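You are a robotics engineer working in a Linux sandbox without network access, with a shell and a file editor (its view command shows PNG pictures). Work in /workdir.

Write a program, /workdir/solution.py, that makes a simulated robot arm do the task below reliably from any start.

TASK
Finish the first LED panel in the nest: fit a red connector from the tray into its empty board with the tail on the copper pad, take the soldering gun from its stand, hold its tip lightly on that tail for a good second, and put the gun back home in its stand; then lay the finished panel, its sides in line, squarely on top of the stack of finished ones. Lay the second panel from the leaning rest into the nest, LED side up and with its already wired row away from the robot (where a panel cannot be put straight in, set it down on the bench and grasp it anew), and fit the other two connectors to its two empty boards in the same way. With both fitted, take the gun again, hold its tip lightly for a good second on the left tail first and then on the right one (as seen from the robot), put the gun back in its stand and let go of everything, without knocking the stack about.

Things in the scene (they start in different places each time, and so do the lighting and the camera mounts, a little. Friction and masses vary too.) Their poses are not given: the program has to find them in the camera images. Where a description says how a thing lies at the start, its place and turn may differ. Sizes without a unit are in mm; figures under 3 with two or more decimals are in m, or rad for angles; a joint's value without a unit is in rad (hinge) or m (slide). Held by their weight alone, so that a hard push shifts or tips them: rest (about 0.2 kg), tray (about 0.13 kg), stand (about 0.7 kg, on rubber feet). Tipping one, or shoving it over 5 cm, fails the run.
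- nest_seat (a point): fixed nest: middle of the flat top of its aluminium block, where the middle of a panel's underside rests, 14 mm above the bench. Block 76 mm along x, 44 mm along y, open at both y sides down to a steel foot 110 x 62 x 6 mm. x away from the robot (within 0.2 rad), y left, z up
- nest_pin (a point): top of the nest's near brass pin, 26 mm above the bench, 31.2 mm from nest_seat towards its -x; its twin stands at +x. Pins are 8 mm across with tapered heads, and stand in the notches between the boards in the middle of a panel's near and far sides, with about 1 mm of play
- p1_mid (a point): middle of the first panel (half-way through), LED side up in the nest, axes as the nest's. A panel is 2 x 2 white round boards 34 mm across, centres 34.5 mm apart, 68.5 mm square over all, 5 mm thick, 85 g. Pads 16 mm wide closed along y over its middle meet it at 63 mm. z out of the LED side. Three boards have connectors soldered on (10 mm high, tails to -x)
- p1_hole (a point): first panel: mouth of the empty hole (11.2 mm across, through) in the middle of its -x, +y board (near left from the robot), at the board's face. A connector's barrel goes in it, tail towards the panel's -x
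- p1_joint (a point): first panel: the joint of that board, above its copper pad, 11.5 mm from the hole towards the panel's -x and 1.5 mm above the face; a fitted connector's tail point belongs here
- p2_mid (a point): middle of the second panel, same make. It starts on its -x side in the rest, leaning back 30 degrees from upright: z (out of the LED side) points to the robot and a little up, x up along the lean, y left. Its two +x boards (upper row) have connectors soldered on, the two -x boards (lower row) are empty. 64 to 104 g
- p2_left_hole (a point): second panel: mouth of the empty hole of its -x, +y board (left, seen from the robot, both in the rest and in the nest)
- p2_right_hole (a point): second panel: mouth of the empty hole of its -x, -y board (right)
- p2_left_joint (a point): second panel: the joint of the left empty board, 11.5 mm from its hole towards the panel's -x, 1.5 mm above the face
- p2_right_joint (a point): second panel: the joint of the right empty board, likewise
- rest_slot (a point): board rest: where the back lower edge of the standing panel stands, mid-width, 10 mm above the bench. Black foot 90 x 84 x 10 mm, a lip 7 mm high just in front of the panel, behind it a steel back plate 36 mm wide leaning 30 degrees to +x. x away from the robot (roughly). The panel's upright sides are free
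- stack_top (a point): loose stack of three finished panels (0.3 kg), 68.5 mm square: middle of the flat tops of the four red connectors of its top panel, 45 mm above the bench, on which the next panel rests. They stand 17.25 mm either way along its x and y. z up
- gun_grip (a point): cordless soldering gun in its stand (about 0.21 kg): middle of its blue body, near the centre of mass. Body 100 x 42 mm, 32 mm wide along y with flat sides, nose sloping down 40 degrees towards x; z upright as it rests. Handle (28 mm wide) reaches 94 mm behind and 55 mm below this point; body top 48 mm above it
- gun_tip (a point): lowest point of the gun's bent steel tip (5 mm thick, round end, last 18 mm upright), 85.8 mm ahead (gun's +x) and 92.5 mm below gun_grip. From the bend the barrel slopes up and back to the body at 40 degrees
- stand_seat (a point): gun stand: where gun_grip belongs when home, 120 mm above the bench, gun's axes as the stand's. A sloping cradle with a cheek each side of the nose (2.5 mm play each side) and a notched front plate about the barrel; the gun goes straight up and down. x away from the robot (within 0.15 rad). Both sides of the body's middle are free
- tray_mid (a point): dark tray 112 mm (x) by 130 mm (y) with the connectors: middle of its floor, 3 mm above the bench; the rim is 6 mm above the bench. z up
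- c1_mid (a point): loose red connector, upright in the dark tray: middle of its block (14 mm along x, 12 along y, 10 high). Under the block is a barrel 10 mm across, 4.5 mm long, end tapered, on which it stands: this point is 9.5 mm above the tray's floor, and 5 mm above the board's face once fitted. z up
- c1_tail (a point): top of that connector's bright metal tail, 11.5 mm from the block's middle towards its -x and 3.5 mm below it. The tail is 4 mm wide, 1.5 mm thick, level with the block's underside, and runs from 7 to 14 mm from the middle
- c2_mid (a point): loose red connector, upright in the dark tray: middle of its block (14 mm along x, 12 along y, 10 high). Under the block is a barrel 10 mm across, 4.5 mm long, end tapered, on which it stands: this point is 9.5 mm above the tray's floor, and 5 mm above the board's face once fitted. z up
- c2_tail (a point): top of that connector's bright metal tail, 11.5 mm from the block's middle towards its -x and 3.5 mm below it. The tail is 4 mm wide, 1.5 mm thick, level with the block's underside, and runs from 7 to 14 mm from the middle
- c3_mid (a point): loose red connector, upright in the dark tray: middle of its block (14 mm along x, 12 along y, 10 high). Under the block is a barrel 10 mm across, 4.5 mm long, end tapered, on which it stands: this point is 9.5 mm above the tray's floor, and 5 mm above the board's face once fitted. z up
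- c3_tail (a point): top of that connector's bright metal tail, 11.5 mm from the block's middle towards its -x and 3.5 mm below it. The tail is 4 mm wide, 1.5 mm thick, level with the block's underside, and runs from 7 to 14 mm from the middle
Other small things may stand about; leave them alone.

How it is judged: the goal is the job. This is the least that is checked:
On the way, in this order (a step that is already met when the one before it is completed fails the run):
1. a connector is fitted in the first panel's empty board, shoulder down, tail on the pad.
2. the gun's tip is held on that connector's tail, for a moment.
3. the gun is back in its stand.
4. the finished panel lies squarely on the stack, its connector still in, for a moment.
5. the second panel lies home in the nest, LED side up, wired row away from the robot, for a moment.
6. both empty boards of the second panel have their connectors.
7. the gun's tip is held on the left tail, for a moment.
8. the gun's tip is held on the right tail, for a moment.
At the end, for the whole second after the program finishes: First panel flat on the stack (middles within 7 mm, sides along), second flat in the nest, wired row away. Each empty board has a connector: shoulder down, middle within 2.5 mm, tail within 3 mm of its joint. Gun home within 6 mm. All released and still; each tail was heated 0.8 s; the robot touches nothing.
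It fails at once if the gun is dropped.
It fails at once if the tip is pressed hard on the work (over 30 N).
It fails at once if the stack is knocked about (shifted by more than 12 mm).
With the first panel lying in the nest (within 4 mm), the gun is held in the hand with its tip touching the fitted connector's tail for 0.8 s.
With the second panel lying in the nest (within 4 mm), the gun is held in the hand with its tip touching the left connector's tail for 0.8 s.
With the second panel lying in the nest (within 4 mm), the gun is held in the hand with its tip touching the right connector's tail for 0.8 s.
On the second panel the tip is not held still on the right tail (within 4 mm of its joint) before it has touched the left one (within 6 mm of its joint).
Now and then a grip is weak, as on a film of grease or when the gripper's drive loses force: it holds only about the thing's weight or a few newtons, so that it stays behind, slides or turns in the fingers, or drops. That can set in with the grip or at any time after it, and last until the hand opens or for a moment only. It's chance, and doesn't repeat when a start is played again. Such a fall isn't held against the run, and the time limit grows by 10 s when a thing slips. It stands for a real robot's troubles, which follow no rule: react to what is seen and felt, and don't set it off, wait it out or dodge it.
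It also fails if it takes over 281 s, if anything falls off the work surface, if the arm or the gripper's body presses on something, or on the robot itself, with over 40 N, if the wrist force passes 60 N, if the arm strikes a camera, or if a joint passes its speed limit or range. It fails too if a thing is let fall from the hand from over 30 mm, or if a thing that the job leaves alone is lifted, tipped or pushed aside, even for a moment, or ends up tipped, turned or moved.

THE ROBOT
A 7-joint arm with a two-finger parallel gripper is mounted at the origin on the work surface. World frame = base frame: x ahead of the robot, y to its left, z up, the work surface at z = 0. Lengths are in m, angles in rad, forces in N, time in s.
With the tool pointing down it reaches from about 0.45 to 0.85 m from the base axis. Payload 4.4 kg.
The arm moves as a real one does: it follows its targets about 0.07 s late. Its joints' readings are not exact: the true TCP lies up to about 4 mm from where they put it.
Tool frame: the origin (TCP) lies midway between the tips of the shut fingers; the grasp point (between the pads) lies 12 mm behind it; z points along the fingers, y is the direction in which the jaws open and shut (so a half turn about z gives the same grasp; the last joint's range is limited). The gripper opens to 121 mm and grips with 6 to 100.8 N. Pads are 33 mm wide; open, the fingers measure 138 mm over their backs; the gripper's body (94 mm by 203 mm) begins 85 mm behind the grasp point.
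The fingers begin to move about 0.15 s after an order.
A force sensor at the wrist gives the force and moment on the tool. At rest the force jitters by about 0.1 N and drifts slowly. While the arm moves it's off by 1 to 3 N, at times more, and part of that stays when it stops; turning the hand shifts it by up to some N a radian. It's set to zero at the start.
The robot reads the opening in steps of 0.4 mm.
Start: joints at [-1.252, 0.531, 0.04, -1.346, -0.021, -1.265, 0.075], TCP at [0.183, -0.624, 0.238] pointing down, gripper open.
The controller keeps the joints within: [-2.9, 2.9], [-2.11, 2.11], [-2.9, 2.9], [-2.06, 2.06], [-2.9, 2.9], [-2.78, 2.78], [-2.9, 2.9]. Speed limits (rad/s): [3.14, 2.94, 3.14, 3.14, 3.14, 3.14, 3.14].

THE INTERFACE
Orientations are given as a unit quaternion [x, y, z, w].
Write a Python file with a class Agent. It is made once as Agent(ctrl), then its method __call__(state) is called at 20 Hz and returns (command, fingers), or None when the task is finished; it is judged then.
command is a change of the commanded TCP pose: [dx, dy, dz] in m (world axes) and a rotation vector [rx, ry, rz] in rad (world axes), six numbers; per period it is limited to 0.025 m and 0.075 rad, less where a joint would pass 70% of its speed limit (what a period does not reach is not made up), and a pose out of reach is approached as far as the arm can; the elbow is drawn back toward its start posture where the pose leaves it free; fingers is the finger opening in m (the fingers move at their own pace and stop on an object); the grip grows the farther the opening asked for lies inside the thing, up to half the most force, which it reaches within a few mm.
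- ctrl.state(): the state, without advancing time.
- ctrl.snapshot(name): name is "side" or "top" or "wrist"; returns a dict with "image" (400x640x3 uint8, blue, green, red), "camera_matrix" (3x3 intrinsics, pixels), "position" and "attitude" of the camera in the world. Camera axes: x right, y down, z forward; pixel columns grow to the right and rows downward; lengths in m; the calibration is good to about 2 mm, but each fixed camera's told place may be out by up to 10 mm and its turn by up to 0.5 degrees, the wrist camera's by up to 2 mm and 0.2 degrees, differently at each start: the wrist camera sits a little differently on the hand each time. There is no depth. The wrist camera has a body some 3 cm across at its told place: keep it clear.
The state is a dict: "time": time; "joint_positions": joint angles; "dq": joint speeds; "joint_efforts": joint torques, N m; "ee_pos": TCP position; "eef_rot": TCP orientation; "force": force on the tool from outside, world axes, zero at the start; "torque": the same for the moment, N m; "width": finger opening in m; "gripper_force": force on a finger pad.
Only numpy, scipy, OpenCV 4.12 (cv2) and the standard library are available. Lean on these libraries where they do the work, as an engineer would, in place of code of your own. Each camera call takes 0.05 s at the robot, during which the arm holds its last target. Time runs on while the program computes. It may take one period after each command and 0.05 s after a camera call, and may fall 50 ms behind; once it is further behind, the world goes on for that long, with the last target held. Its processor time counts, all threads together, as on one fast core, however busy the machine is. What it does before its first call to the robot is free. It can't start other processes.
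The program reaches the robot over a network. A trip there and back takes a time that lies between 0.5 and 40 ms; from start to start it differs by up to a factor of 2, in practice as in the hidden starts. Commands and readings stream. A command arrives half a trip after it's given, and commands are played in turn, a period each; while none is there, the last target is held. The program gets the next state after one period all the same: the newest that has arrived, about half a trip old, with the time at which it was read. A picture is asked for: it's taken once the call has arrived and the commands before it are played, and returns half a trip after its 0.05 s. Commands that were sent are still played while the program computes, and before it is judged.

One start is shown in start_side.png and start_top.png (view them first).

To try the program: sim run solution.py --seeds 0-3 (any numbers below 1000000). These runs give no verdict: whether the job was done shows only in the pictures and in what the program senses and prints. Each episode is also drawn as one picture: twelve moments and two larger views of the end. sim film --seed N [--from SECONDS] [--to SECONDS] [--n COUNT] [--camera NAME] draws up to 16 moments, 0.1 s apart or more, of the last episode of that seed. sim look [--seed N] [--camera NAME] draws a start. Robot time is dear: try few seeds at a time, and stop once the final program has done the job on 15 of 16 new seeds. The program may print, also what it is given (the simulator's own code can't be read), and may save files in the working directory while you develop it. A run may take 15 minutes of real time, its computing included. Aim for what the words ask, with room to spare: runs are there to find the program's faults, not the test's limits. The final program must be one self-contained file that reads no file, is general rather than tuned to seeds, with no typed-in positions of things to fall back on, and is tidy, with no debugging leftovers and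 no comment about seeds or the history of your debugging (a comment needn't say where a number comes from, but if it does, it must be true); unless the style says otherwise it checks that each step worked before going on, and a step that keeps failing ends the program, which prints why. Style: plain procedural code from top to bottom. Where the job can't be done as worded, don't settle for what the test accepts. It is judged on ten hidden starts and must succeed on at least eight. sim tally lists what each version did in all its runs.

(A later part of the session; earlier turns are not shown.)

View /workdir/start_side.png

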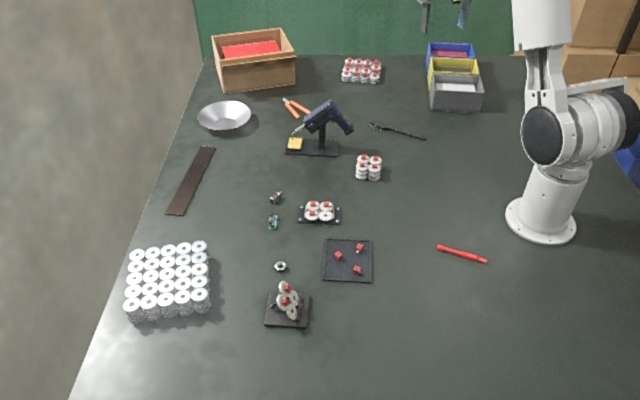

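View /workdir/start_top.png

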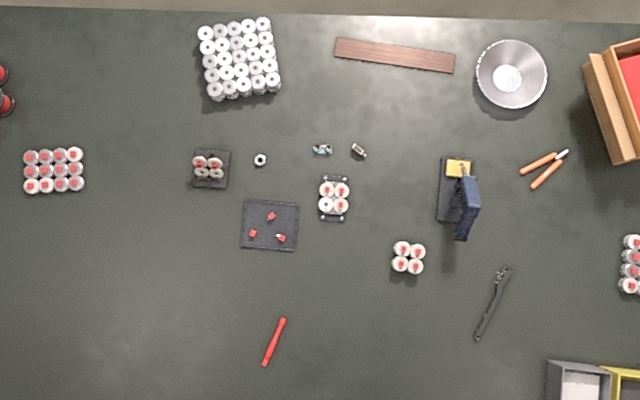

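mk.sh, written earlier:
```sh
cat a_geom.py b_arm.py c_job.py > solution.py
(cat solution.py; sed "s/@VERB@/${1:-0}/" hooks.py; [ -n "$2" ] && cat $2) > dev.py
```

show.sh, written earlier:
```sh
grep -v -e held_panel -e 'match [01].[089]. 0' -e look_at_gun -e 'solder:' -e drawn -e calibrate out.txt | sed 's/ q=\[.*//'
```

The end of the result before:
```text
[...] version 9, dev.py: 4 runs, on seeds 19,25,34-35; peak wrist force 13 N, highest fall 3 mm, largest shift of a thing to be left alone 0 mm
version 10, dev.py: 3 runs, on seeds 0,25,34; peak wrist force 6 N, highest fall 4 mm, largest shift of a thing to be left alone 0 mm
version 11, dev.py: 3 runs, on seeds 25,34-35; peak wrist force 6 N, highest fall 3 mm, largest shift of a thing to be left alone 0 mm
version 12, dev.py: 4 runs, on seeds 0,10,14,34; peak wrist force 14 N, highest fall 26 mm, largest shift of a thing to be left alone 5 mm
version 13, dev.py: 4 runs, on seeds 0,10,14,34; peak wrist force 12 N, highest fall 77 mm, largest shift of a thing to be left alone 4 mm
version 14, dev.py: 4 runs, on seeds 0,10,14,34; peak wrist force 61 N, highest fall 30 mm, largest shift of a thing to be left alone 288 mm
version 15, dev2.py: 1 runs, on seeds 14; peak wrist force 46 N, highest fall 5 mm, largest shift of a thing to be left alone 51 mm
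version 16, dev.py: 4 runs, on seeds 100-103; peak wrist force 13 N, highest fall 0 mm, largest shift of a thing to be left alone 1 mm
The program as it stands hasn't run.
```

```bash
cd /workdir && cat x_inj.py; sh mk.sh 1 x_inj.py; sed -i "s/@PLANS@/{.497:{('p2',1):(0.6,5,75)}}/" dev.py; time sim run dev.py --seeds 14,104,105,106 > out.txt; grep -n -i -e seed -e "Job done" -e Stopped -e slipped -e steady -e Trace -e log_ out.txt
```

```text
# fault injection: loosen the fingers for some ticks, some time after the n-th grasp of a kind
PLANS = @PLANS@
_G = dict(n={}, due=None, ticks=0)
_grasp2, _Agent2 = grasp, Agent
def _plan_now():
    return PLANS[min(PLANS, key=lambda x: abs(x - scene.tray[0]))]
def grasp(pose, width, *a, **k):
    kind = 'c' if width < .02 else 'g' if width < .04 else 'p2' if len(scene.obstacles['rest']) == len(REST_BULK) else 'p1'
    n = _G['n'][kind] = _G['n'].get(kind, 0) + 1
    if (kind + 'x', n) in _plan_now():
        pose = pose @ shift(_plan_now()[kind + 'x', n] * MM); print("INJECT offset")
    if (kind + 't', n) in _plan_now():
        x, z, p = _plan_now()[kind + 't', n]; pose = pose @ shift(x * MM, 0, -z * MM) @ turn(y=p); print("INJECT turn")
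        global gun_has_moved
        keep = gun_has_moved
        def gun_has_moved(*a):
            globals()['gun_has_moved'] = keep; return True
    yield from _grasp2(pose, width, *a, **k)
    if (kind, n) in _plan_now():
        d, ticks, w = _plan_now()[kind, n]; _G.update(due=robot.state['time'] + d, ticks=ticks, w=w * MM)
class Agent(_Agent2):
    def __call__(self, state):
        out = _Agent2.__call__(self, state)
        if out is not None and _G['ticks'] and state['time'] > _G['due']:
            _G['ticks'] -= 1
            if not _G['ticks']: print(f"{state['time']:.1f} INJECT at", state['ee_pos'] * 1000)
            return out[0], _G['w']
        return out
1:seed 14: ran (161.56 s, 0.3 s of it while the program computed)
29:    A panel slipped.
58:    Job done.
59:    d/log_4946_1316_1601.pkl
60:seed 104: ran (193.65 s, 0.32 s of it while the program computed)
85:    A panel slipped.
98:    A connector slipped.
118:    Job done.
119:    d/log_4764_1978_1921.pkl
120:seed 105: ran (175.27 s, 0.46 s of it while the program computed)
124:    A connector slipped.
147:    A panel slipped.
172:    Job done.
173:    d/log_4704_2014_1738.pkl
174:seed 106: ran (172.9 s, 0.29 s of it while the program computed)
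200:    A panel slipped.
225:    Job done.
226:    d/log_4816_1639_1714.pkl
227:seed 14 drawn, picture: /workdir/pics/film_47_14.png
228:seed 104 drawn, picture: /workdir/pics/film_47_104.png
229:seed 105 drawn, picture: /workdir/pics/film_47_105.png
230:seed 106 drawn, picture: /workdir/pics/film_47_106.png

real	4m33.588s
user	0m0.024s
sys	0m0.012s
```

```bash
cd /workdir && sh show.sh | cut -c1-170; sim tally | tail -2
```

View /workdir/pics/film_47_105.png

```text
seed 14: ran (161.56 s, 0.3 s of it while the program computed)
  peaks (forces smoothed over 0.04 s; joint_speed as a share of its limit): {'wrist_N': 16.65, 'joint_speed': 0.45}
  printed:
    17.2 grasp w=11.3 F=44.4
    23.2 lower seat:498 dz=-0.4 f=[-0.75  0.54  5.86]
    25.3 connector_is_fitted:841 q=1.00 d=[-0.21  0.21  0.  ] [0.  0.  0.8]
    30.6 grasp w=31.8 F=50.2
    38.4 lower heat_tail:906 dz=0.0 f=[ 0.09 -0.21  1.82]
    47.1 lower put_gun_home:928 dz=-0.0 f=[-1.11  0.55  3.98]
    plan [575.11 -57.18  15.91] [0.   0.   8.96] -> [ 424.44 -158.82   48.02] [-3.48 -0.    6.  ] [4.01 4.25]
    52.5 carry_panel:1021 q=0.85 d=[ 0.36 -0.98  0.39] [ 0.    0.   -0.09]
    54.5 grasp w=66.3 F=45.5
    60.6 lower seat:498 dz=-0.9 f=[-0.36  0.8   6.01]
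    63.4 move_panel:1077 q=0.98 d=[0.48 0.82 0.11] [ 0.19  0.66 -0.08]
    plan [626.3  294.72  40.32] [ -3.84 -56.85  -7.33] -> [575.01 -57.58  15.86] [ 8.9   0.   28.47] [17.25  4.25]
    69.9 carry_panel:1021 q=0.67 d=[-0.25 -1.6  -1.43] [ 0.   -0.    0.06]
    72.5 grasp w=66.3 F=46.9
    73.4 INJECT at [637.25 290.54  45.79]
    75.2 lower carry_panel:1035 dz=37.2 f=[-0.88  0.35  3.61]
    A panel slipped.
    77.5 move_panel:1077 q=0.00 d=[-0.  0.  0.] [ 0.  0. -0.]
    plan [615.48 295.44  40.51] [ -3.99 -56.94  -7.41] -> [575.01 -57.58  15.86] [ 8.9  -0.   28.52] [16.44  4.25]
    81.7 carry_panel:1021 q=0.67 d=[-0.33 -1.56 -1.54] [-0.    0.    0.15]
    85.5 lower grasp:513 dz=-0.1 f=[ 0.05 -0.17 -0.14]
    86.0 grasp w=66.3 F=47.8
    93.4 carry_panel:1044 q=1.00 d=[ 0.63 -0.84 -0.12] [0.   0.   0.14]
    96.1 lower seat:498 dz=1.2 f=[0.96 0.41 3.59]
    99.0 move_panel:1077 q=0.98 d=[-1.37  0.46  0.53] [-0.33  0.1   0.21]
    105.7 grasp w=11.3 F=43.6
    111.6 lower seat:498 dz=-0.2 f=[-0.45  0.62  4.62]
    113.6 connector_is_fitted:841 q=1.00 d=[0.33 0.26 0.  ] [0.  0.  0.1]
    122.2 grasp w=11.3 F=44.5
    129.0 lower seat:498 dz=-0.5 f=[-0.34 -0.21  3.59]
    131.0 connector_is_fitted:841 q=1.00 d=[-0.44  0.23  0.  ] [ 0.    0.   -0.11]
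    136.3 grasp w=31.8 F=50.3
    143.5 lower heat_tail:906 dz=0.0 f=[-0.22  0.    1.47]
    150.2 lower heat_tail:906 dz=-0.1 f=[-0.57 -0.1   1.82]
    158.6 lower put_gun_home:928 dz=0.1 f=[-0.97  0.83  3.89]
    Job done.
    d/log_4946_1316_1601.pkl
seed 104: ran (193.65 s, 0.32 s of it while the program computed)
  peaks (forces smoothed over 0.04 s; joint_speed as a share of its limit): {'wrist_N': 17.73, 'joint_speed': 0.44}
  printed:
    14.8 grasp w=11.3 F=44.1
    20.7 lower seat:498 dz=-0.6 f=[-0.48  0.15  4.68]
    22.7 connector_is_fitted:841 q=0.99 d=[0.01 0.48 0.  ] [0.   0.   0.54]
    28.5 grasp w=31.8 F=50.4
    36.6 lower heat_tail:906 dz=-0.2 f=[-0.22 -0.16  1.79]
    45.6 lower put_gun_home:928 dz=0.2 f=[-3.28  0.58  4.17]
    plan [600.75   2.72  16.27] [ 0.    0.   -7.99] -> [ 509.97 -200.52   47.8 ] [-0.63 -0.    6.  ] [4.38 2.25]
    51.5 carry_panel:1021 q=0.86 d=[ 0.29 -0.46 -0.09] [ 0.    0.   -0.12]
    53.5 grasp w=66.3 F=45.6
    59.9 lower seat:498 dz=-1.0 f=[-0.69  1.52  7.91]
    62.2 move_panel:1077 q=0.94 d=[ 0.09  1.38 -1.08] [-0.4  -0.28 -0.18]
    plan [617.99 290.76  41.12] [ -0.34 -57.34  -0.63] -> [600.6    2.78  16.02] [-8.02  0.   28.67] [17.25  4.25]
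    67.8 carry_panel:1021 q=0.82 d=[-0.19 -1.73 -0.57] [-0.   -0.    0.14]
    70.6 grasp w=65.6 F=16.2
    71.5 INJECT at [628.41 287.74  47.16]
    73.1 lower carry_panel:1035 dz=38.3 f=[-0.74 -0.01  3.84]
    A panel slipped.
    75.4 move_panel:1077 q=0.22 d=[-1.63 -1.7   1.17] [ 7.3  -0.71 -0.33]
    plan [607.47 290.02  41.2 ] [ -0.38 -57.38  -0.5 ] -> [600.6    2.78  16.02] [-8.02 -0.   28.69] [16.42  4.25]
    79.6 carry_panel:1021 q=0.80 d=[-0.31 -1.66 -0.7 ] [ 0.   -0.    0.18]
    83.4 lower grasp:513 dz=-0.2 f=[ 0.07 -0.17 -0.21]
    84.0 grasp w=66.3 F=45.8
    90.8 carry_panel:1044 q=0.98 d=[ 1.26  0.36 -0.07] [ 0.    0.   -0.16]
    93.5 lower seat:498 dz=1.4 f=[ 0.43 -0.13  3.14]
    96.6 move_panel:1077 q=0.97 d=[-1.23  0.65  0.68] [-0.54  0.13 -0.06]
    105.8 grasp w=11.3 F=43.8
    114.1 lower seat:498 dz=-0.5 f=[-0.56  0.02  4.47]
    116.1 connector_is_fitted:841 q=0.99 d=[-0.23  0.19  0.  ] [ 0.    0.   -0.02]
    123.3 lower grasp:513 dz=0.5 f=[ 0.15 -0.05 -0.11]
    A connector slipped.
    133.1 lower grasp:513 dz=0.5 f=[-0.25 -0.68  0.04]
    133.6 grasp w=12.8 F=50.4
    143.5 lower set_down:779 dz=-4.4 f=[-0.52 -0.77  4.65]
    152.6 lower grasp:513 dz=-0.1 f=[-0.12  0.08 -0.49]
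    153.1 grasp w=11.3 F=43.3
    160.2 lower seat:498 dz=-0.5 f=[-0.88  0.54  4.9 ]
    162.3 connector_is_fitted:841 q=0.99 d=[0.19 0.34 0.  ] [0.   0.   0.75]
    167.9 grasp w=31.8 F=50.4
    176.0 lower heat_tail:906 dz=-0.4 f=[-0.35 -0.02  1.83]
    182.0 lower heat_tail:906 dz=-0.4 f=[-0.53  0.    1.58]
    190.4 lower put_gun_home:928 dz=0.7 f=[-2.   -0.05  3.  ]
    Job done.
    d/log_4764_1978_1921.pkl
seed 105: ran (175.27 s, 0.46 s of it while the program computed)
  peaks (forces smoothed over 0.04 s; joint_speed as a share of its limit): {'wrist_N': 16.91, 'joint_speed': 0.49}
  printed:
    17.3 grasp w=11.3 F=28.2
    A connector slipped.
    24.3 grasp w=11.3 F=28.2
    31.0 lower seat:498 dz=-3.1 f=[ 0.25 -0.13  4.92]
    33.1 connector_is_fitted:841 q=0.97 d=[0.54 0.02 0.  ] [ 0.    0.   -0.04]
    38.5 grasp w=31.8 F=50.3
    46.5 lower heat_tail:906 dz=0.2 f=[-0.09 -0.72  1.42]
    55.5 lower put_gun_home:928 dz=0.1 f=[-0.84  1.09  3.86]
    plan [611.48  68.99  16.03] [0.   0.   1.79] -> [ 412.22 -114.4    48.  ] [ 2.25 -0.    9.  ] [3.71 4.25]
    61.4 carry_panel:1021 q=0.87 d=[ 0.84 -0.58  0.21] [ 0.    0.   -0.04]
    64.0 grasp w=66.3 F=46.8
    70.9 lower seat:498 dz=-0.6 f=[0.46 0.97 8.32]
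    73.8 move_panel:1077 q=0.97 d=[0.45 1.25 0.62] [0.33 1.59 0.03]
    plan [571.87 356.13  40.3 ] [  3.79 -56.98   7.43] -> [611.63  69.77  16.06] [ 0.87  0.   28.53] [17.25  4.25]
    80.9 carry_panel:1021 q=0.70 d=[-0.34 -2.15 -0.38] [-0.   -0.    0.07]
    83.5 grasp w=66.3 F=48.2
    84.3 INJECT at [582.85 354.25  46.54]
    86.1 lower carry_panel:1035 dz=37.2 f=[-1.3   0.11  4.14]
    A panel slipped.
    88.2 move_panel:1077 q=0.27 d=[-1.02 -1.38  1.89] [ 4.66 -1.23  0.87]
    plan [560.92 354.06  40.12] [  4.01 -56.71   7.7 ] -> [611.63  69.77  16.06] [ 0.87  0.   28.4 ] [16.81  4.25]
    93.0 carry_panel:1021 q=0.75 d=[-0.39 -2.03 -0.81] [0.   0.   0.08]
    96.8 lower grasp:513 dz=-0.1 f=[-0.01 -0.35 -0.03]
    97.4 grasp w=66.3 F=49.8
    104.2 carry_panel:1044 q=1.00 d=[ 1.16 -0.12 -0.19] [0.   0.   0.29]
    107.0 lower seat:498 dz=0.9 f=[0.57 0.93 3.35]
    109.9 move_panel:1077 q=0.95 d=[-0.53  0.66  0.34] [-0.36 -0.19  0.46]
    118.4 grasp w=11.3 F=44.0
    125.9 lower seat:498 dz=-0.5 f=[-0.65  0.08  3.97]
    128.1 connector_is_fitted:841 q=1.00 d=[-0.65 -0.13  0.  ] [0.   0.   0.52]
    135.7 grasp w=11.3 F=42.8
    142.4 lower seat:498 dz=-0.1 f=[-0.66  0.4   4.1 ]
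    144.4 connector_is_fitted:841 q=0.99 d=[0.05 0.4  0.  ] [0.   0.   0.76]
    149.9 grasp w=31.8 F=50.4
    157.9 lower heat_tail:906 dz=0.1 f=[-0.39  0.08  1.39]
    163.7 lower heat_tail:906 dz=0.1 f=[0.09 0.25 1.56]
    172.3 lower put_gun_home:928 dz=0.1 f=[-0.35  0.66  3.75]
    Job done.
    d/log_4704_2014_1738.pkl
seed 106: ran (172.9 s, 0.29 s of it while the program computed)
  peaks (forces smoothed over 0.04 s; joint_speed as a share of its limit): {'wrist_N': 16.55, 'joint_speed': 0.44}
  printed:
    16.3 grasp w=11.3 F=40.9
    22.7 lower seat:498 dz=0.0 f=[-1.01  0.06  4.76]
    24.7 connector_is_fitted:841 q=1.00 d=[-0.08  0.27  0.  ] [0.   0.   0.14]
    30.1 grasp w=31.8 F=50.3
    37.8 lower heat_tail:906 dz=-0.4 f=[-0.48 -0.28  1.84]
    46.4 lower put_gun_home:928 dz=0.3 f=[-2.71  0.34  3.13]
    plan [603.8   -5.29  16.49] [ 0.    0.   -0.26] -> [ 509.51 -108.84   48.47] [3.87 0.   0.  ] [4.47 4.25]
    52.0 carry_panel:1021 q=0.80 d=[ 0.33 -0.93 -0.33] [0.   0.   0.04]
    54.8 grasp w=66.3 F=44.4
    61.8 lower seat:498 dz=-1.4 f=[-0.76  0.85  7.52]
    64.3 move_panel:1077 q=0.97 d=[-0.    0.24 -1.12] [-0.11  0.09 -0.24]
    plan [640.16 287.91  41.68] [ -6.   -57.18 -10.77] -> [603.67  -5.77  16.58] [-0.26 -0.   28.7 ] [17.25  4.25]
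    70.0 carry_panel:1021 q=0.81 d=[-0.57 -1.49 -1.24] [ 0.   -0.    0.15]
    72.9 grasp w=65.6 F=15.7
    73.7 INJECT at [650.31 283.11  46.95]
    76.3 lower carry_panel:1035 dz=37.6 f=[-1.61 -0.09  3.85]
    A panel slipped.
    78.7 move_panel:1077 q=0.21 d=[-0.43 -2.4   2.62] [ 1.62  0.44 -0.85]
    plan [628.79 289.72  41.51] [ -6.04 -57.18 -10.95] -> [603.67  -5.77  16.58] [-0.26 -0.   28.7 ] [16.64  4.25]
    82.2 carry_panel:1021 q=0.81 d=[-0.42 -1.5  -1.14] [ 0.   -0.    0.19]
    86.0 lower grasp:513 dz=-0.3 f=[ 0.47 -0.28 -0.19]
    86.6 grasp w=66.3 F=45.0
    93.6 carry_panel:1044 q=0.98 d=[ 1.68 -0.18 -0.18] [0. 0. 0.]
    96.5 lower seat:498 dz=0.7 f=[ 0.7  -0.19  4.56]
    99.4 move_panel:1077 q=0.97 d=[-0.96  0.29  0.53] [-0.3   0.58 -0.03]
    108.4 grasp w=11.3 F=42.3
    115.4 lower seat:498 dz=4.7 f=[0.09 0.07 3.64]
    124.5 connector_is_fitted:841 q=1.00 d=[-0.4  -0.05  0.  ] [ 0.    0.   -0.43]
    132.6 grasp w=11.3 F=41.2
    140.1 lower seat:498 dz=-0.2 f=[-0.72  0.28  4.8 ]
    142.0 connector_is_fitted:841 q=1.00 d=[0.62 0.34 0.  ] [0.   0.   0.18]
    147.3 grasp w=31.8 F=50.4
    155.2 lower heat_tail:906 dz=-0.9 f=[-0.41  0.56  1.6 ]
       match 0.77 0
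    161.5 lower heat_tail:906 dz=-1.1 f=[-0.8  -0.25  1.24]
    169.7 lower put_gun_home:928 dz=0.3 f=[-3.04  0.62  3.59]
    Job done.
    d/log_4816_1639_1714.pkl
4 run
version 17, dev.py: 4 runs, on seeds 14,104-106; peak wrist force 18 N, highest fall 7 mm, largest shift of a thing to be left alone 11 mm
The program as it stands hasn't run.
```

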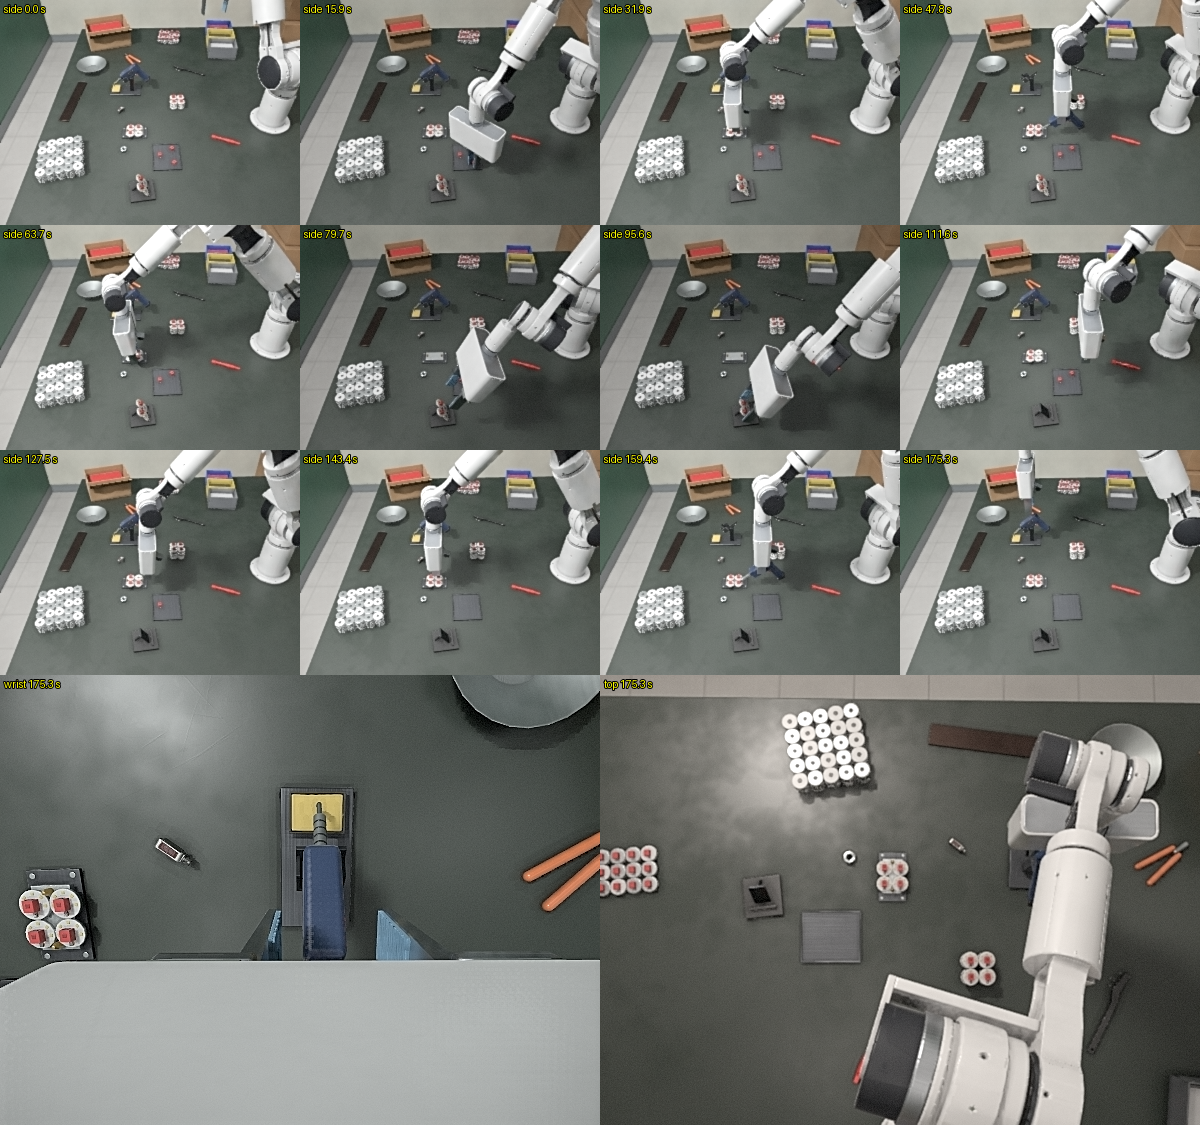

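```bash
cd /workdir && cat tr.py; python3 tr.py d/log_4764_1978_1921.pkl 69.8 71.6 1; echo; python3 tr.py d/log_4816_1639_1714.pkl 72.1 73.8 1; echo; python3 tr.py d/log_4704_2014_1738.pkl 82.8 84.2 1; echo;  python3 tr.py d/log_4764_1978_1921.pkl 123.2 125 1
```

```bash
cd /workdir && cat gl.py; python3 gl.py $(ls -t d/log_*.pkl | head -12)
```

```text
from dv import *
import sys
L=pickle.load(open(sys.argv[1],'rb'))
for s in [s for s in L['states'] if float(sys.argv[2])<=s['time']<=float(sys.argv[3])][::int(sys.argv[4])]:
    print(f"{s['time']:.2f} p{s['ee_pos']*1000} e{(s['ee_pos']-s['target'][:3,3])*1000} f{s['force']} w {s['width']*1000:.1f}/{s['fingers']*1000:.0f} F {s['gripper_force']:.1f}")
69.83 p[621.8  288.89  34.11] e[-0.14 -0.08  0.05] f[-0.33  1.05  0.31] w 83.8/84 F 0.0
69.88 p[621.78 288.91  33.95] e[-0.16 -0.06 -0.12] f[-0.4   1.04  0.33] w 83.8/65 F 0.0
69.92 p[621.77 288.85  33.85] e[-0.17 -0.12 -0.21] f[-0.34  0.97  0.2 ] w 83.8/65 F 0.0
69.97 p[621.78 288.78  33.81] e[-0.16 -0.19 -0.25] f[-0.32  1.17  0.24] w 83.8/65 F 0.0
70.03 p[621.72 288.73  33.74] e[-0.22 -0.24 -0.33] f[-0.16  1.14  0.32] w 83.8/65 F 0.0
70.08 p[621.76 288.71  33.77] e[-0.18 -0.26 -0.3 ] f[-0.25  1.22  0.3 ] w 80.3/65 F 0.0
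70.12 p[621.76 288.73  33.78] e[-0.18 -0.24 -0.29] f[-0.26  1.14  0.37] w 73.7/65 F 0.0
70.17 p[621.76 288.75  33.76] e[-0.18 -0.21 -0.3 ] f[-0.28  1.31  0.33] w 68.3/65 F 0.4
70.22 p[621.73 288.7   33.72] e[-0.21 -0.27 -0.35] f[-0.26  1.1   0.23] w 66.7/65 F 37.2
70.28 p[621.7  288.69  33.72] e[-0.24 -0.28 -0.34] f[-0.23  1.19  0.35] w 66.3/65 F 45.6
70.33 p[621.75 288.7   33.76] e[-0.19 -0.27 -0.31] f[-0.3   1.13  0.3 ] w 66.3/65 F 47.2
70.38 p[621.59 288.62  33.59] e[-0.35 -0.35 -0.48] f[-0.22  1.35 -0.14] w 66.0/65 F 5.2
70.42 p[621.56 288.63  33.57] e[-0.38 -0.34 -0.49] f[-0.85  1.17 -0.09] w 65.6/65 F 14.8
70.47 p[621.48 288.68  33.52] e[-0.46 -0.29 -0.54] f[-0.7   1.21 -0.1 ] w 65.6/65 F 15.9
70.53 p[621.52 288.65  33.53] e[-0.42 -0.32 -0.53] f[-0.81  1.19 -0.03] w 65.6/65 F 16.1
70.58 p[621.53 288.61  33.53] e[-0.41 -0.36 -0.53] f[-0.75  1.12 -0.23] w 65.6/65 F 16.2
70.62 p[621.58 288.64  33.62] e[-0.42 -0.33 -0.57] f[-0.88  1.18 -0.16] w 65.6/65 F 16.2
70.72 p[621.62 288.63  33.62] e[-0.77 -0.32 -1.27] f[-0.84  1.19 -0.2 ] w 65.6/65 F 16.2
70.78 p[621.69 288.64  33.71] e[-1.51 -0.26 -2.66] f[-0.57  1.23 -0.41] w 65.6/65 F 16.2
70.83 p[621.72 288.66  33.85] e[-2.68 -0.19 -4.72] f[-0.35  0.64 -0.54] w 65.6/65 F 16.1
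70.88 p[622.08 288.86  34.66] e[-3.72  0.08 -6.5 ] f[-1.05  1.11 -0.64] w 65.6/65 F 16.1
70.92 p[623.02 289.02  36.51] e[-4.2   0.32 -7.24] f[-1.11  0.82 -0.89] w 65.6/65 F 16.1
70.97 p[624.54 288.96  39.23] e[-3.88  0.31 -6.71] f[-0.94  1.04 -0.48] w 65.6/65 F 16.1
71.03 p[626.36 288.85  42.41] e[-2.87  0.25 -5.02] f[-0.02  1.08 -0.54] w 65.6/65 F 16.1
71.08 p[628.12 288.68  45.38] e[-1.49  0.1  -2.75] f[0.52 1.61 0.17] w 65.6/65 F 16.1
71.12 p[629.47 288.58  47.66] e[-0.21 -0.   -0.58] f[ 0.55  1.73 -0.13] w 65.6/65 F 16.1
71.17 p[630.2  288.39  48.9 ] e[ 0.54 -0.19  0.65] f[ 0.13  1.36 -0.32] w 65.6/65 F 16.1
71.28 p[630.19 288.01  49.06] e[ 0.59 -0.57  0.82] f[-0.24  1.5  -0.32] w 65.6/65 F 16.1
71.33 p[630.01 287.92  48.88] e[ 0.6  -0.66  0.64] f[ 0.05  1.59 -0.35] w 65.6/65 F 16.1
71.38 p[629.66 287.79  48.47] e[ 0.58 -0.8   0.25] f[-0.16  1.35 -0.4 ] w 65.6/65 F 16.1
71.42 p[629.1  287.69  47.81] e[ 0.5 -0.9 -0.4] f[-0.04  0.69 -1.1 ] w 65.6/65 F 16.1
71.47 p[628.41 287.74  47.16] e[ 0.47 -0.86 -1.03] f[-0.82  0.84 -0.24] w 69.1/65 F 0.0
71.53 p[627.86 287.94  46.99] e[ 0.75 -0.67 -1.17] f[-1.04  1.26  0.54] w 72.9/65 F 0.0
71.58 p[627.19 288.24  46.95] e[ 1.06 -0.39 -1.17] f[-0.45  1.34 -0.49] w 74.1/65 F 0.0

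72.12 p[643.92 285.35  33.78] e[-0.17 -0.19 -0.18] f[-1.76 -1.43 -0.78] w 83.8/65 F 0.0
72.17 p[643.94 285.31  33.74] e[-0.15 -0.23 -0.21] f[-1.7  -1.37 -0.72] w 83.8/65 F 0.0
72.22 p[643.95 285.29  33.69] e[-0.14 -0.25 -0.27] f[-1.85 -1.45 -0.6 ] w 83.8/65 F 0.0
72.28 p[643.95 285.29  33.73] e[-0.14 -0.25 -0.23] f[-1.71 -1.54 -0.59] w 83.8/65 F 0.0
72.33 p[643.93 285.25  33.71] e[-0.16 -0.29 -0.24] f[-1.79 -1.47 -0.7 ] w 80.3/65 F 0.0
72.38 p[643.89 285.26  33.64] e[-0.2  -0.28 -0.31] f[-1.77 -1.41 -0.68] w 73.7/65 F 0.0
72.42 p[643.92 285.28  33.67] e[-0.17 -0.26 -0.29] f[-1.57 -1.05 -0.67] w 68.3/65 F 0.7
72.47 p[643.88 285.23  33.63] e[-0.21 -0.31 -0.33] f[-1.78 -1.6  -0.7 ] w 66.7/65 F 38.8
72.53 p[643.87 285.21  33.62] e[-0.22 -0.33 -0.34] f[-1.75 -1.46 -0.79] w 66.3/65 F 47.2
72.58 p[643.88 285.19  33.63] e[-0.21 -0.34 -0.33] f[-1.81 -1.54 -0.68] w 66.3/65 F 48.8
72.62 p[643.76 285.28  33.55] e[-0.33 -0.26 -0.41] f[-1.78 -1.53 -1.48] w 66.0/65 F 6.5
72.67 p[643.72 285.28  33.48] e[-0.37 -0.25 -0.48] f[-2.3  -1.16 -1.5 ] w 65.6/65 F 14.2
72.72 p[643.68 285.22  33.47] e[-0.41 -0.32 -0.48] f[-2.37 -1.38 -1.37] w 65.6/65 F 15.3
72.78 p[643.74 285.24  33.52] e[-0.35 -0.3  -0.44] f[-2.41 -1.4  -1.59] w 65.6/65 F 15.6
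72.83 p[643.69 285.28  33.45] e[-0.4  -0.26 -0.51] f[-2.46 -1.28 -1.58] w 65.6/65 F 15.7
72.88 p[643.71 285.21  33.46] e[-0.45 -0.31 -0.62] f[-2.61 -1.1  -1.46] w 65.6/65 F 15.7
72.98 p[643.8  285.23  33.58] e[-0.73 -0.2  -1.2 ] f[-2.42 -1.2  -1.76] w 65.6/65 F 15.7
73.03 p[643.81 285.23  33.58] e[-1.51  0.   -2.68] f[-2.33 -0.98 -1.74] w 65.6/65 F 15.7
73.08 p[643.87 285.21  33.81] e[-2.61  0.28 -4.63] f[-2.54 -0.72 -2.37] w 65.6/65 F 15.7
73.13 p[644.33 285.04  34.78] e[-3.53  0.47 -6.25] f[-3.03 -1.02 -2.37] w 65.6/65 F 15.7
73.18 p[645.42 284.42  36.75] e[-3.82  0.19 -6.85] f[-2.1  -1.17 -1.78] w 65.6/65 F 15.7
73.23 p[646.9  284.02  39.5 ] e[-3.5   0.09 -6.29] f[-2.6  -1.33 -1.52] w 65.6/65 F 15.7
73.28 p[648.62 283.71  42.57] e[-2.57 -0.02 -4.71] f[-1.49 -1.59  0.19] w 65.6/65 F 15.7
73.33 p[650.17 283.62  45.38] e[-1.39 -0.01 -2.59] f[-2.33 -1.47  0.13] w 65.6/65 F 15.7
73.38 p[651.37 283.51  47.55] e[-0.26 -0.11 -0.54] f[-1.68 -0.93 -0.43] w 65.6/65 F 15.7
73.43 p[652.08 283.35  48.72] e[ 0.46 -0.27  0.62] f[-1.36 -1.08 -0.53] w 65.6/65 F 15.7
73.53 p[651.93 283.24  48.76] e[ 0.38 -0.39  0.67] f[-1.44 -1.27 -1.18] w 65.6/65 F 15.7
73.58 p[651.78 283.35  48.6 ] e[ 0.41 -0.32  0.51] f[-1.56 -1.3  -1.4 ] w 65.6/65 F 15.7
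73.63 p[651.36 283.28  48.1 ] e[ 0.31 -0.46  0.02] f[-1.92 -1.02 -1.78] w 65.6/65 F 15.7
73.68 p[650.79 283.16  47.38] e[ 0.22 -0.67 -0.68] f[-2.21 -0.89 -2.02] w 65.6/65 F 15.7
73.73 p[650.31 283.11  46.95] e[ 0.38 -0.86 -1.09] f[-2.16 -1.5  -0.86] w 69.1/65 F 0.0
73.78 p[649.84 283.37  46.78] e[ 0.73 -0.77 -1.23] f[-2.31 -0.64 -1.24] w 72.9/65 F 0.0

82.83 p[575.74 354.5   33.33] e[-0.11  0.    0.1 ] f[-4.72 -1.97 -1.7 ] w 83.8/84 F 0.0
82.88 p[575.72 354.43  33.18] e[-0.13 -0.06 -0.05] f[-4.54 -1.93 -1.48] w 83.8/84 F 0.0
82.93 p[575.66 354.37  33.02] e[-0.19 -0.12 -0.21] f[-4.31 -1.87 -1.56] w 83.8/65 F 0.0
82.98 p[575.69 354.33  32.94] e[-0.16 -0.17 -0.29] f[-4.39 -2.07 -1.6 ] w 83.8/65 F 0.0
83.03 p[575.73 354.28  32.94] e[-0.12 -0.21 -0.28] f[-4.43 -1.87 -1.72] w 83.8/65 F 0.0
83.08 p[575.72 354.31  32.96] e[-0.12 -0.18 -0.27] f[-4.38 -2.04 -1.59] w 83.8/65 F 0.0
83.13 p[575.72 354.28  32.95] e[-0.13 -0.21 -0.28] f[-4.28 -1.88 -1.65] w 80.3/65 F 0.0
83.18 p[575.74 354.29  32.95] e[-0.11 -0.2  -0.28] f[-4.42 -1.9  -1.69] w 73.7/65 F 0.0
83.23 p[575.69 354.31  32.95] e[-0.15 -0.18 -0.27] f[-4.33 -2.42 -1.4 ] w 68.3/65 F 0.6
83.28 p[575.69 354.33  32.94] e[-0.15 -0.17 -0.29] f[-4.35 -1.93 -1.72] w 66.7/65 F 37.6
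83.33 p[575.73 354.3   32.96] e[-0.12 -0.2  -0.27] f[-4.29 -2.03 -1.87] w 66.3/65 F 46.2
83.38 p[575.71 354.29  32.92] e[-0.13 -0.2  -0.31] f[-4.4  -1.87 -1.73] w 66.3/65 F 47.8
83.43 p[575.71 354.3   32.93] e[-0.13 -0.19 -0.3 ] f[-4.33 -1.9  -1.66] w 66.3/65 F 48.1
83.48 p[575.75 354.24  32.94] e[-0.17 -0.26 -0.41] f[-4.3  -1.93 -1.76] w 66.3/65 F 48.2
83.58 p[575.72 354.23  32.92] e[-0.59 -0.32 -1.14] f[-4.34 -1.82 -1.69] w 66.3/65 F 48.2
83.63 p[575.72 354.26  32.93] e[-1.43 -0.39 -2.63] f[-4.01 -1.58 -1.93] w 66.3/65 F 48.2
83.68 p[575.78 354.22  33.07] e[-2.59 -0.57 -4.7 ] f[-4.09 -1.97 -2.77] w 66.3/65 F 48.2
83.73 p[575.98 354.41  33.82] e[-3.86 -0.55 -6.56] f[-4.43 -1.61 -2.9 ] w 66.3/65 F 48.2
83.78 p[576.87 354.57  35.57] e[-4.42 -0.57 -7.42] f[-4.12 -0.59 -2.37] w 66.3/65 F 48.2
83.83 p[578.42 354.83  38.32] e[-4.1  -0.45 -6.87] f[-4.06 -0.58 -2.21] w 66.3/65 F 48.2
83.88 p[580.34 355.08  41.53] e[-3.02 -0.31 -5.17] f[-4.49 -0.66 -2.57] w 66.3/65 F 48.2
83.93 p[582.16 355.34  44.56] e[-1.6  -0.1  -2.84] f[-3.95 -0.3  -2.08] w 66.3/65 F 48.2
83.98 p[583.53 355.45  46.85] e[-0.29  0.01 -0.67] f[-2.66 -1.63 -1.15] w 66.3/65 F 48.2
84.03 p[584.21 355.49  48.02] e[0.4  0.05 0.5 ] f[-3.1  -1.48 -1.89] w 66.3/65 F 48.2
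84.14 p[584.14 355.26  48.17] e[ 0.4  -0.17  0.65] f[-3.72 -1.51 -2.27] w 66.3/65 F 48.2
84.19 p[583.99 355.12  48.05] e[ 0.44 -0.28  0.54] f[-4.08 -1.52 -2.1 ] w 66.3/65 F 48.2

123.22 p[465.71 161.14  11.45] e[-0.02 -0.01  0.82] f[-0.01  0.01  0.1 ] w 22.9/23 F 0.0
123.28 p[465.73 161.16  11.25] e[-0.    0.01  0.81] f[0.04 0.22 0.1 ] w 22.9/23 F 0.0
123.33 p[465.75 161.17  11.05] e[0.01 0.02 0.62] f[0.09 0.03 0.01] w 22.9/12 F 0.0
123.38 p[465.68 161.12  10.82] e[-0.06 -0.03  0.38] f[ 0.16 -0.01 -0.13] w 22.9/12 F 0.0
123.42 p[465.7  161.11  10.77] e[-0.04 -0.04  0.34] f[ 0.1  -0.04  0.03] w 22.9/12 F 0.0
123.47 p[465.69 161.1   10.75] e[-0.04 -0.05  0.32] f[-0.03  0.    0.1 ] w 22.9/12 F 0.0
123.53 p[465.74 161.2   10.76] e[-0.    0.05  0.33] f[-0.07  0.02  0.06] w 19.4/12 F 0.0
123.58 p[465.65 161.13  10.76] e[-0.08 -0.02  0.32] f[-0.01  0.14  0.11] w 14.4/12 F 0.0
123.62 p[465.68 161.18  10.73] e[-0.06  0.03  0.3 ] f[-0.07  0.17  0.24] w 13.2/12 F 44.8
123.67 p[465.71 161.15  10.75] e[-0.03 -0.    0.32] f[-0.06  0.06  0.16] w 12.8/12 F 50.4
123.72 p[465.69 161.15  10.74] e[-0.05 -0.    0.3 ] f[-0.2   0.04  0.16] w 12.8/12 F 50.4
123.78 p[465.68 161.15  10.75] e[-0.05 -0.    0.32] f[-0.07 -0.01  0.15] w 12.8/12 F 50.4
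123.83 p[465.7  161.14  10.76] e[-0.03 -0.01  0.33] f[ 0.03 -0.01  0.15] w 13.6/12 F 11.8
123.88 p[465.68 161.14  10.74] e[-0.05 -0.01  0.31] f[-0.07 -0.05  0.19] w 14.0/12 F 2.0
123.92 p[465.71 161.19  10.76] e[-0.03  0.04  0.33] f[-0.07  0.11  0.16] w 14.0/12 F 0.5
123.97 p[465.69 161.15  10.74] e[-0.05  0.    0.3 ] f[ 0.02  0.04 -0.03] w 14.0/12 F 0.4
124.03 p[465.69 161.15  10.73] e[-0.05  0.    0.3 ] f[-0.1   0.16  0.03] w 14.0/12 F 0.4
124.08 p[465.69 161.14  10.73] e[-0.05 -0.01  0.3 ] f[0.05 0.08 0.12] w 14.0/12 F 0.4
124.12 p[465.68 161.14  10.73] e[-0.05 -0.01  0.3 ] f[-0.05  0.09  0.1 ] w 14.0/12 F 0.4
124.17 p[465.67 161.15  10.73] e[-0.07  0.    0.29] f[-0.07  0.12  0.13] w 14.0/12 F 0.4
124.22 p[465.69 161.11  10.74] e[-0.05 -0.04  0.31] f[-0.03  0.02  0.06] w 14.0/12 F 0.4
124.28 p[465.67 161.13  10.71] e[-0.07 -0.02  0.28] f[-0.07  0.08  0.12] w 14.0/12 F 0.4
124.33 p[465.69 161.08  10.73] e[-0.04 -0.07  0.29] f[-0.01  0.03  0.2 ] w 14.0/12 F 0.4
124.38 p[465.69 161.15  10.74] e[-0.05  0.    0.31] f[0.07 0.08 0.14] w 14.0/12 F 0.4
124.42 p[465.71 161.12  10.74] e[-0.03 -0.03  0.31] f[-0.02 -0.02  0.16] w 14.0/12 F 0.4
124.47 p[465.7  161.09  10.74] e[-0.03 -0.06  0.3 ] f[0.1  0.12 0.12] w 14.0/12 F 0.4
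124.53 p[465.68 161.15  10.75] e[-0.05  0.    0.06] f[-0.01 -0.    0.12] w 14.0/18 F 0.4
124.58 p[465.67 161.14  10.75] e[-0.06 -0.01 -0.19] f[-0.01  0.04  0.03] w 14.0/18 F 0.4
124.62 p[465.69 161.12  10.71] e[-0.04 -0.03 -0.47] f[-0.04  0.12  0.07] w 14.0/18 F 0.4
124.67 p[465.69 161.14  10.77] e[-0.04 -0.01 -0.66] f[-0.05  0.06  0.16] w 14.0/18 F 0.4
124.72 p[465.74 161.19  10.89] e[ 0.    0.04 -0.79] f[0.07 0.01 0.26] w 16.3/18 F 0.0
124.78 p[465.59 161.21  11.13] e[-0.15  0.06 -0.7 ] f[-0.11  0.28  0.29] w 17.5/23 F 0.0
124.83 p[465.41 161.28  11.4 ] e[-0.32  0.13 -1.35] f[0.22 0.31 0.2 ] w 17.8/23 F 0.0
124.88 p[465.26 161.27  11.65] e[-0.48  0.12 -3.37] f[ 0.22  0.2  -0.21] w 17.8/23 F 0.0
124.92 p[464.99 161.07  12.33] e[-0.75 -0.08 -6.64] f[-0.35  0.33 -0.51] w 17.8/23 F 0.0
124.97 p[464.82 160.82  14.11] e[ -0.92  -0.33 -10.67] f[-0.02  0.57 -0.98] w 20.6/23 F 0.0
```

```text
# grip summary for logs
from dv import *
import sys
for f in sys.argv[1:]:
    L=pickle.load(open(f,'rb')); S=L['states']; print(f)
    t=np.array([s['time'] for s in S]);F=np.array([s['gripper_force'] for s in S]);w=np.array([s['width'] for s in S])*1000
    from scipy import ndimage
    lab,n=ndimage.label(F>0.05)
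    for sl, in ndimage.find_objects(lab):
        a=F[sl]
        if len(a)>16: print(f' {t[sl][0]:.1f}-{t[sl][-1]:.1f} F first',a[:7].round(),'min',a[8:-6].min().round(1),'w',w[sl][8:-6].min().round(1),w[sl][8:-6].max().round(1))
d/log_4764_1978_1921.pkl
 14.6-21.1 F first [24. 42. 44. 44. 44. 44. 44.] min 44.1 w 11.3 11.3
 28.3-45.8 F first [50. 50. 50. 50. 50. 50. 50.] min 50.4 w 31.8 31.8
 53.3-60.3 F first [33. 44. 45. 46. 46. 46. 46.] min 45.6 w 66.3 66.3
 70.2-71.4 F first [ 0. 37. 46. 47.  5. 15. 16.] min 16.1 w 65.6 65.6
 71.8-73.3 F first [21. 50. 50. 50. 50. 50. 50.] min 50.4 w 66.7 66.7
 83.7-93.9 F first [ 0. 35. 44. 45. 46. 46. 46.] min 45.8 w 66.3 66.3
 105.6-114.5 F first [23. 41. 43. 44. 44. 44. 44.] min 43.8 w 11.3 11.3
 123.6-124.7 F first [45. 50. 50. 50. 12.  2.  1.] min 0.4 w 14.0 14.0
 133.4-143.7 F first [45. 50. 50. 50. 50. 50. 50.] min 1.7 w 12.8 14.7
 152.9-160.7 F first [23. 41. 43. 43. 43. 43. 43.] min 43.3 w 11.3 11.3
 167.7-190.6 F first [50. 50. 50. 50. 50. 50. 50.] min 50.4 w 31.8 31.8
d/log_4704_2014_1738.pkl
 24.1-31.5 F first [22. 40. 42. 42. 28.  6.  4.] min 3.8 w 12.0 12.0
 38.3-55.6 F first [50. 50. 50. 50. 50. 50. 50.] min 50.3 w 31.8 31.8
 63.8-71.3 F first [ 0. 34. 45. 46. 47. 47. 47.] min 46.8 w 66.3 66.3
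 83.2-84.3 F first [ 1. 38. 46. 48. 48. 48. 48.] min 48.2 w 66.3 66.3
 84.6-86.2 F first [22. 50. 50. 50. 50. 50. 50.] min 50.4 w 66.7 66.7
 97.1-107.4 F first [ 0. 38. 48. 49. 50. 50. 50.] min 49.8 w 66.3 66.3
 118.2-126.4 F first [23. 41. 44. 44. 44. 44. 44.] min 44.0 w 11.3 11.3
 135.4-142.9 F first [22. 40. 42. 43. 43. 43. 43.] min 42.8 w 11.3 11.3
 149.7-172.4 F first [50. 50. 50. 50. 50. 50. 50.] min 50.4 w 31.8 31.8
d/log_4816_1639_1714.pkl
 16.1-23.2 F first [21. 38. 40. 41. 41. 41. 41.] min 40.9 w 11.3 11.3
 29.9-46.5 F first [50. 50. 50. 50. 50. 50. 50.] min 50.3 w 31.8 31.8
 54.5-62.2 F first [ 0. 32. 42. 44. 44. 44. 44.] min 44.4 w 66.3 66.3
 72.4-73.7 F first [ 1. 39. 47. 49.  7. 14. 15.] min 15.7 w 65.6 65.6
 74.0-76.5 F first [21. 50. 50. 50. 50. 50. 50.] min 50.4 w 66.7 66.7
 86.3-96.9 F first [ 0. 34. 43. 45. 45. 45. 45.] min 45.1 w 66.3 66.3
 108.2-123.0 F first [23. 40. 42. 42. 42. 42. 42.] min 0.9 w 10.1 12.0
 132.3-140.5 F first [22. 39. 41. 41. 41. 41. 41.] min 41.2 w 11.3 11.3
 147.1-169.8 F first [50. 50. 50. 50. 50. 50. 50.] min 50.4 w 31.8 31.8
d/log_4946_1316_1601.pkl
 17.0-23.7 F first [24. 42. 44. 44. 44. 44. 44.] min 44.3 w 11.3 11.3
 30.4-47.2 F first [50. 50. 50. 50. 50. 50. 50.] min 50.2 w 31.8 31.8
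 54.3-61.0 F first [33. 44. 45. 45. 45. 45. 45.] min 45.4 w 66.3 66.3
 72.3-73.3 F first [ 0. 36. 45. 47. 47. 47. 47.] min 47.0 w 66.3 66.3
 73.7-75.3 F first [22. 50. 50. 50. 50. 50. 50.] min 50.4 w 66.7 66.7
 85.8-96.5 F first [ 0. 36. 46. 47. 48. 48. 48.] min 47.7 w 66.3 66.3
 105.5-112.0 F first [24. 41. 43. 44. 44. 44. 44.] min 43.6 w 11.3 11.3
 122.0-129.4 F first [24. 42. 44. 44. 44. 44. 44.] min 44.5 w 11.3 11.3
 136.1-158.7 F first [50. 50. 50. 50. 50. 50. 50.] min 50.3 w 31.8 31.8
d/log_5050_858_1747.pkl
 17.4-25.1 F first [13. 41. 44. 45. 45. 45. 45.] min 44.7 w 11.3 11.3
 31.9-49.4 F first [50. 50. 50. 50. 50. 50. 50.] min 50.3 w 31.8 31.8
 56.7-63.4 F first [31. 45. 47. 47. 47. 47. 47.] min 47.3 w 66.3 66.3
 75.5-86.9 F first [39. 50. 50. 50. 50. 50. 50.] min 50.4 w 66.7 66.7
 97.5-105.5 F first [14. 42. 45. 45. 46. 46. 46.] min 45.5 w 11.3 11.3
 114.8-123.7 F first [41. 50. 50. 50. 50. 50. 50.] min 50.4 w 12.8 12.8
 133.5-142.0 F first [14. 43. 45. 46. 46. 46. 46.] min 45.7 w 11.3 11.3
 148.6-173.3 F first [50. 50. 50. 50. 50. 50. 50.] min 50.3 w 31.8 31.8
d/log_4759_1041_1557.pkl
 16.5-24.4 F first [26. 44. 46. 46. 46. 46. 46.] min 46.3 w 11.3 11.3
 31.4-48.4 F first [50. 50. 50. 50. 50. 50. 50.] min 50.4 w 31.8 31.8
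 56.1-64.5 F first [ 0. 32. 43. 44. 45. 45. 45.] min 17.3 w 66.7 67.1
 75.5-86.7 F first [ 1. 41. 50. 50. 32. 19. 22.] min 21.8 w 65.6 65.6
 98.2-107.6 F first [26. 44. 46. 46. 46. 46. 46.] min 46.3 w 11.3 11.3
 117.4-125.2 F first [24. 43. 45. 45. 45. 45. 45.] min 45.1 w 11.3 11.3
 131.9-154.2 F first [50. 50. 50. 50. 50. 50. 50.] min 50.4 w 31.8 31.8
d/log_5015_2277_1523.pkl
 14.9-22.7 F first [13. 40. 43. 44. 44. 44. 44.] min 43.7 w 11.3 11.3
 29.8-46.9 F first [50. 50. 50. 50. 50. 50. 50.] min 50.4 w 31.8 31.8
 54.8-62.7 F first [ 0. 28. 42. 44. 44. 44. 44.] min 44.4 w 66.3 66.3
 74.0-84.3 F first [ 0. 37. 48. 50. 50. 50. 50.] min 50.4 w 66.3 66.3
 99.3-105.7 F first [12. 39. 42. 42. 42. 42. 42.] min 42.4 w 11.3 11.3
 113.8-121.0 F first [13. 40. 42. 43. 43. 43. 43.] min 42.8 w 11.3 11.3
 128.0-150.9 F first [50. 50. 50. 50. 50. 50. 50.] min 50.4 w 31.8 31.8
d/log_4922_1307_1470.pkl
 15.0-21.4 F first [ 0. 15. 45. 48. 48. 48. 48.] min 47.9 w 11.3 11.3
 28.4-46.0 F first [50. 50. 50. 50. 50. 50. 50.] min 50.4 w 31.8 31.8
 54.2-61.0 F first [ 0. 28. 42. 44. 44. 44. 44.] min 44.5 w 66.3 66.3
 70.9-80.8 F first [40. 50. 50. 50. 50. 50. 50.] min 50.1 w 66.7 66.7
 90.1-97.1 F first [15. 45. 47. 47. 47. 47. 47.] min 47.4 w 11.3 11.3
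 106.4-114.4 F first [15. 45. 47. 47. 48. 48. 48.] min 47.5 w 11.3 11.3
 121.5-145.6 F first [50. 50. 50. 50. 50. 50. 50.] min 50.2 w 31.8 31.8
d/log_4946_1316_1047.pkl
 17.0-36.3 F first [23. 42. 44. 44. 44. 44. 44.] min 0.7 w 10.1 12.0
 43.5-51.0 F first [24. 42. 44. 44. 44. 44. 44.] min 44.4 w 11.3 11.3
 57.8-74.5 F first [50. 50. 50. 50. 50. 50. 50.] min 50.2 w 31.8 31.8
 81.5-88.3 F first [ 0. 33. 44. 45. 46. 46. 46.] min 45.5 w 66.3 66.3
 99.6-100.6 F first [ 0. 36. 45. 47. 47. 47. 47.] min 47.0 w 66.3 66.3
 101.0-104.8 F first [22. 50. 50. 50. 50. 50. 50.] min 50.4 w 66.7 66.7
d/log_5109_1372_2073.pkl
 15.0-29.6 F first [22. 38. 41. 41. 41. 41. 41.] min 0.7 w 10.9 12.0
 36.3-47.2 F first [ 0. 50. 50. 50. 50. 50. 50.] min 50.3 w 31.8 31.8
 52.1-72.3 F first [50. 50. 50. 50. 50. 50. 50.] min 50.4 w 31.8 31.8
 76.7-86.3 F first [50. 50. 50. 50. 50. 50. 50.] min 50.3 w 31.8 31.8
 90.1-106.7 F first [50. 50. 50. 50. 50. 50. 50.] min 50.2 w 31.8 31.8
 114.2-121.1 F first [ 1. 33. 44. 45. 46. 46. 46.] min 45.6 w 66.3 66.3
 133.2-143.5 F first [ 0. 37. 46. 47. 48. 48. 48.] min 47.8 w 66.3 66.3
 152.5-160.3 F first [22. 39. 41. 41. 28. 10.  9.] min 8.4 w 11.6 12.0
 168.7-175.1 F first [21. 39. 41. 42. 42. 42. 42.] min 41.6 w 11.3 11.3
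 181.8-206.0 F first [50. 50. 50. 50. 50. 50. 50.] min 50.2 w 31.8 31.8
d/log_5211_1213_1920.pkl
 14.0-35.7 F first [ 9. 32. 36. 36. 37. 37. 37.] min 36.4 w 10.9 11.3
 45.4-68.2 F first [12. 39. 42. 42. 42. 42. 42.] min 42.5 w 11.3 11.3
 75.4-82.4 F first [13. 40. 43. 43. 43. 43. 43.] min 43.4 w 11.3 11.3
 91.5-96.8 F first [ 0. 10. 35. 39. 39. 39. 39.] min 39.1 w 11.3 11.3
 103.3-121.2 F first [50. 50. 50. 50. 50. 50. 50.] min 50.3 w 31.8 31.8
 129.3-130.9 F first [ 0. 28. 42. 44. 45. 45. 45.] min 44.6 w 66.3 66.3
 139.9-145.9 F first [ 1. 32. 46. 48. 48. 48. 48.] min 48.3 w 66.3 66.3
 154.1-160.3 F first [ 1. 32. 46. 48. 48. 48. 48.] min 48.3 w 66.3 66.3
 168.7-175.0 F first [ 1. 33. 46. 48. 48. 48. 48.] min 48.3 w 66.3 66.3
 183.5-189.8 F first [ 1. 32. 46. 48. 48. 48. 48.] min 48.3 w 66.3 66.3
d/log_4322_1983_727.pkl
 15.7-22.4 F first [15. 44. 46. 47. 47. 47. 47.] min 46.6 w 11.3 11.3
 29.3-44.9 F first [50. 50. 50. 50. 50. 50. 50.] min 50.3 w 31.8 31.8
 52.4-53.2 F first [28. 42. 44. 45. 45. 45. 45.] min 44.9 w 66.3 66.3
 63.0-69.8 F first [28. 42. 44. 44. 44. 44. 44.] min 44.5 w 66.3 66.3
```

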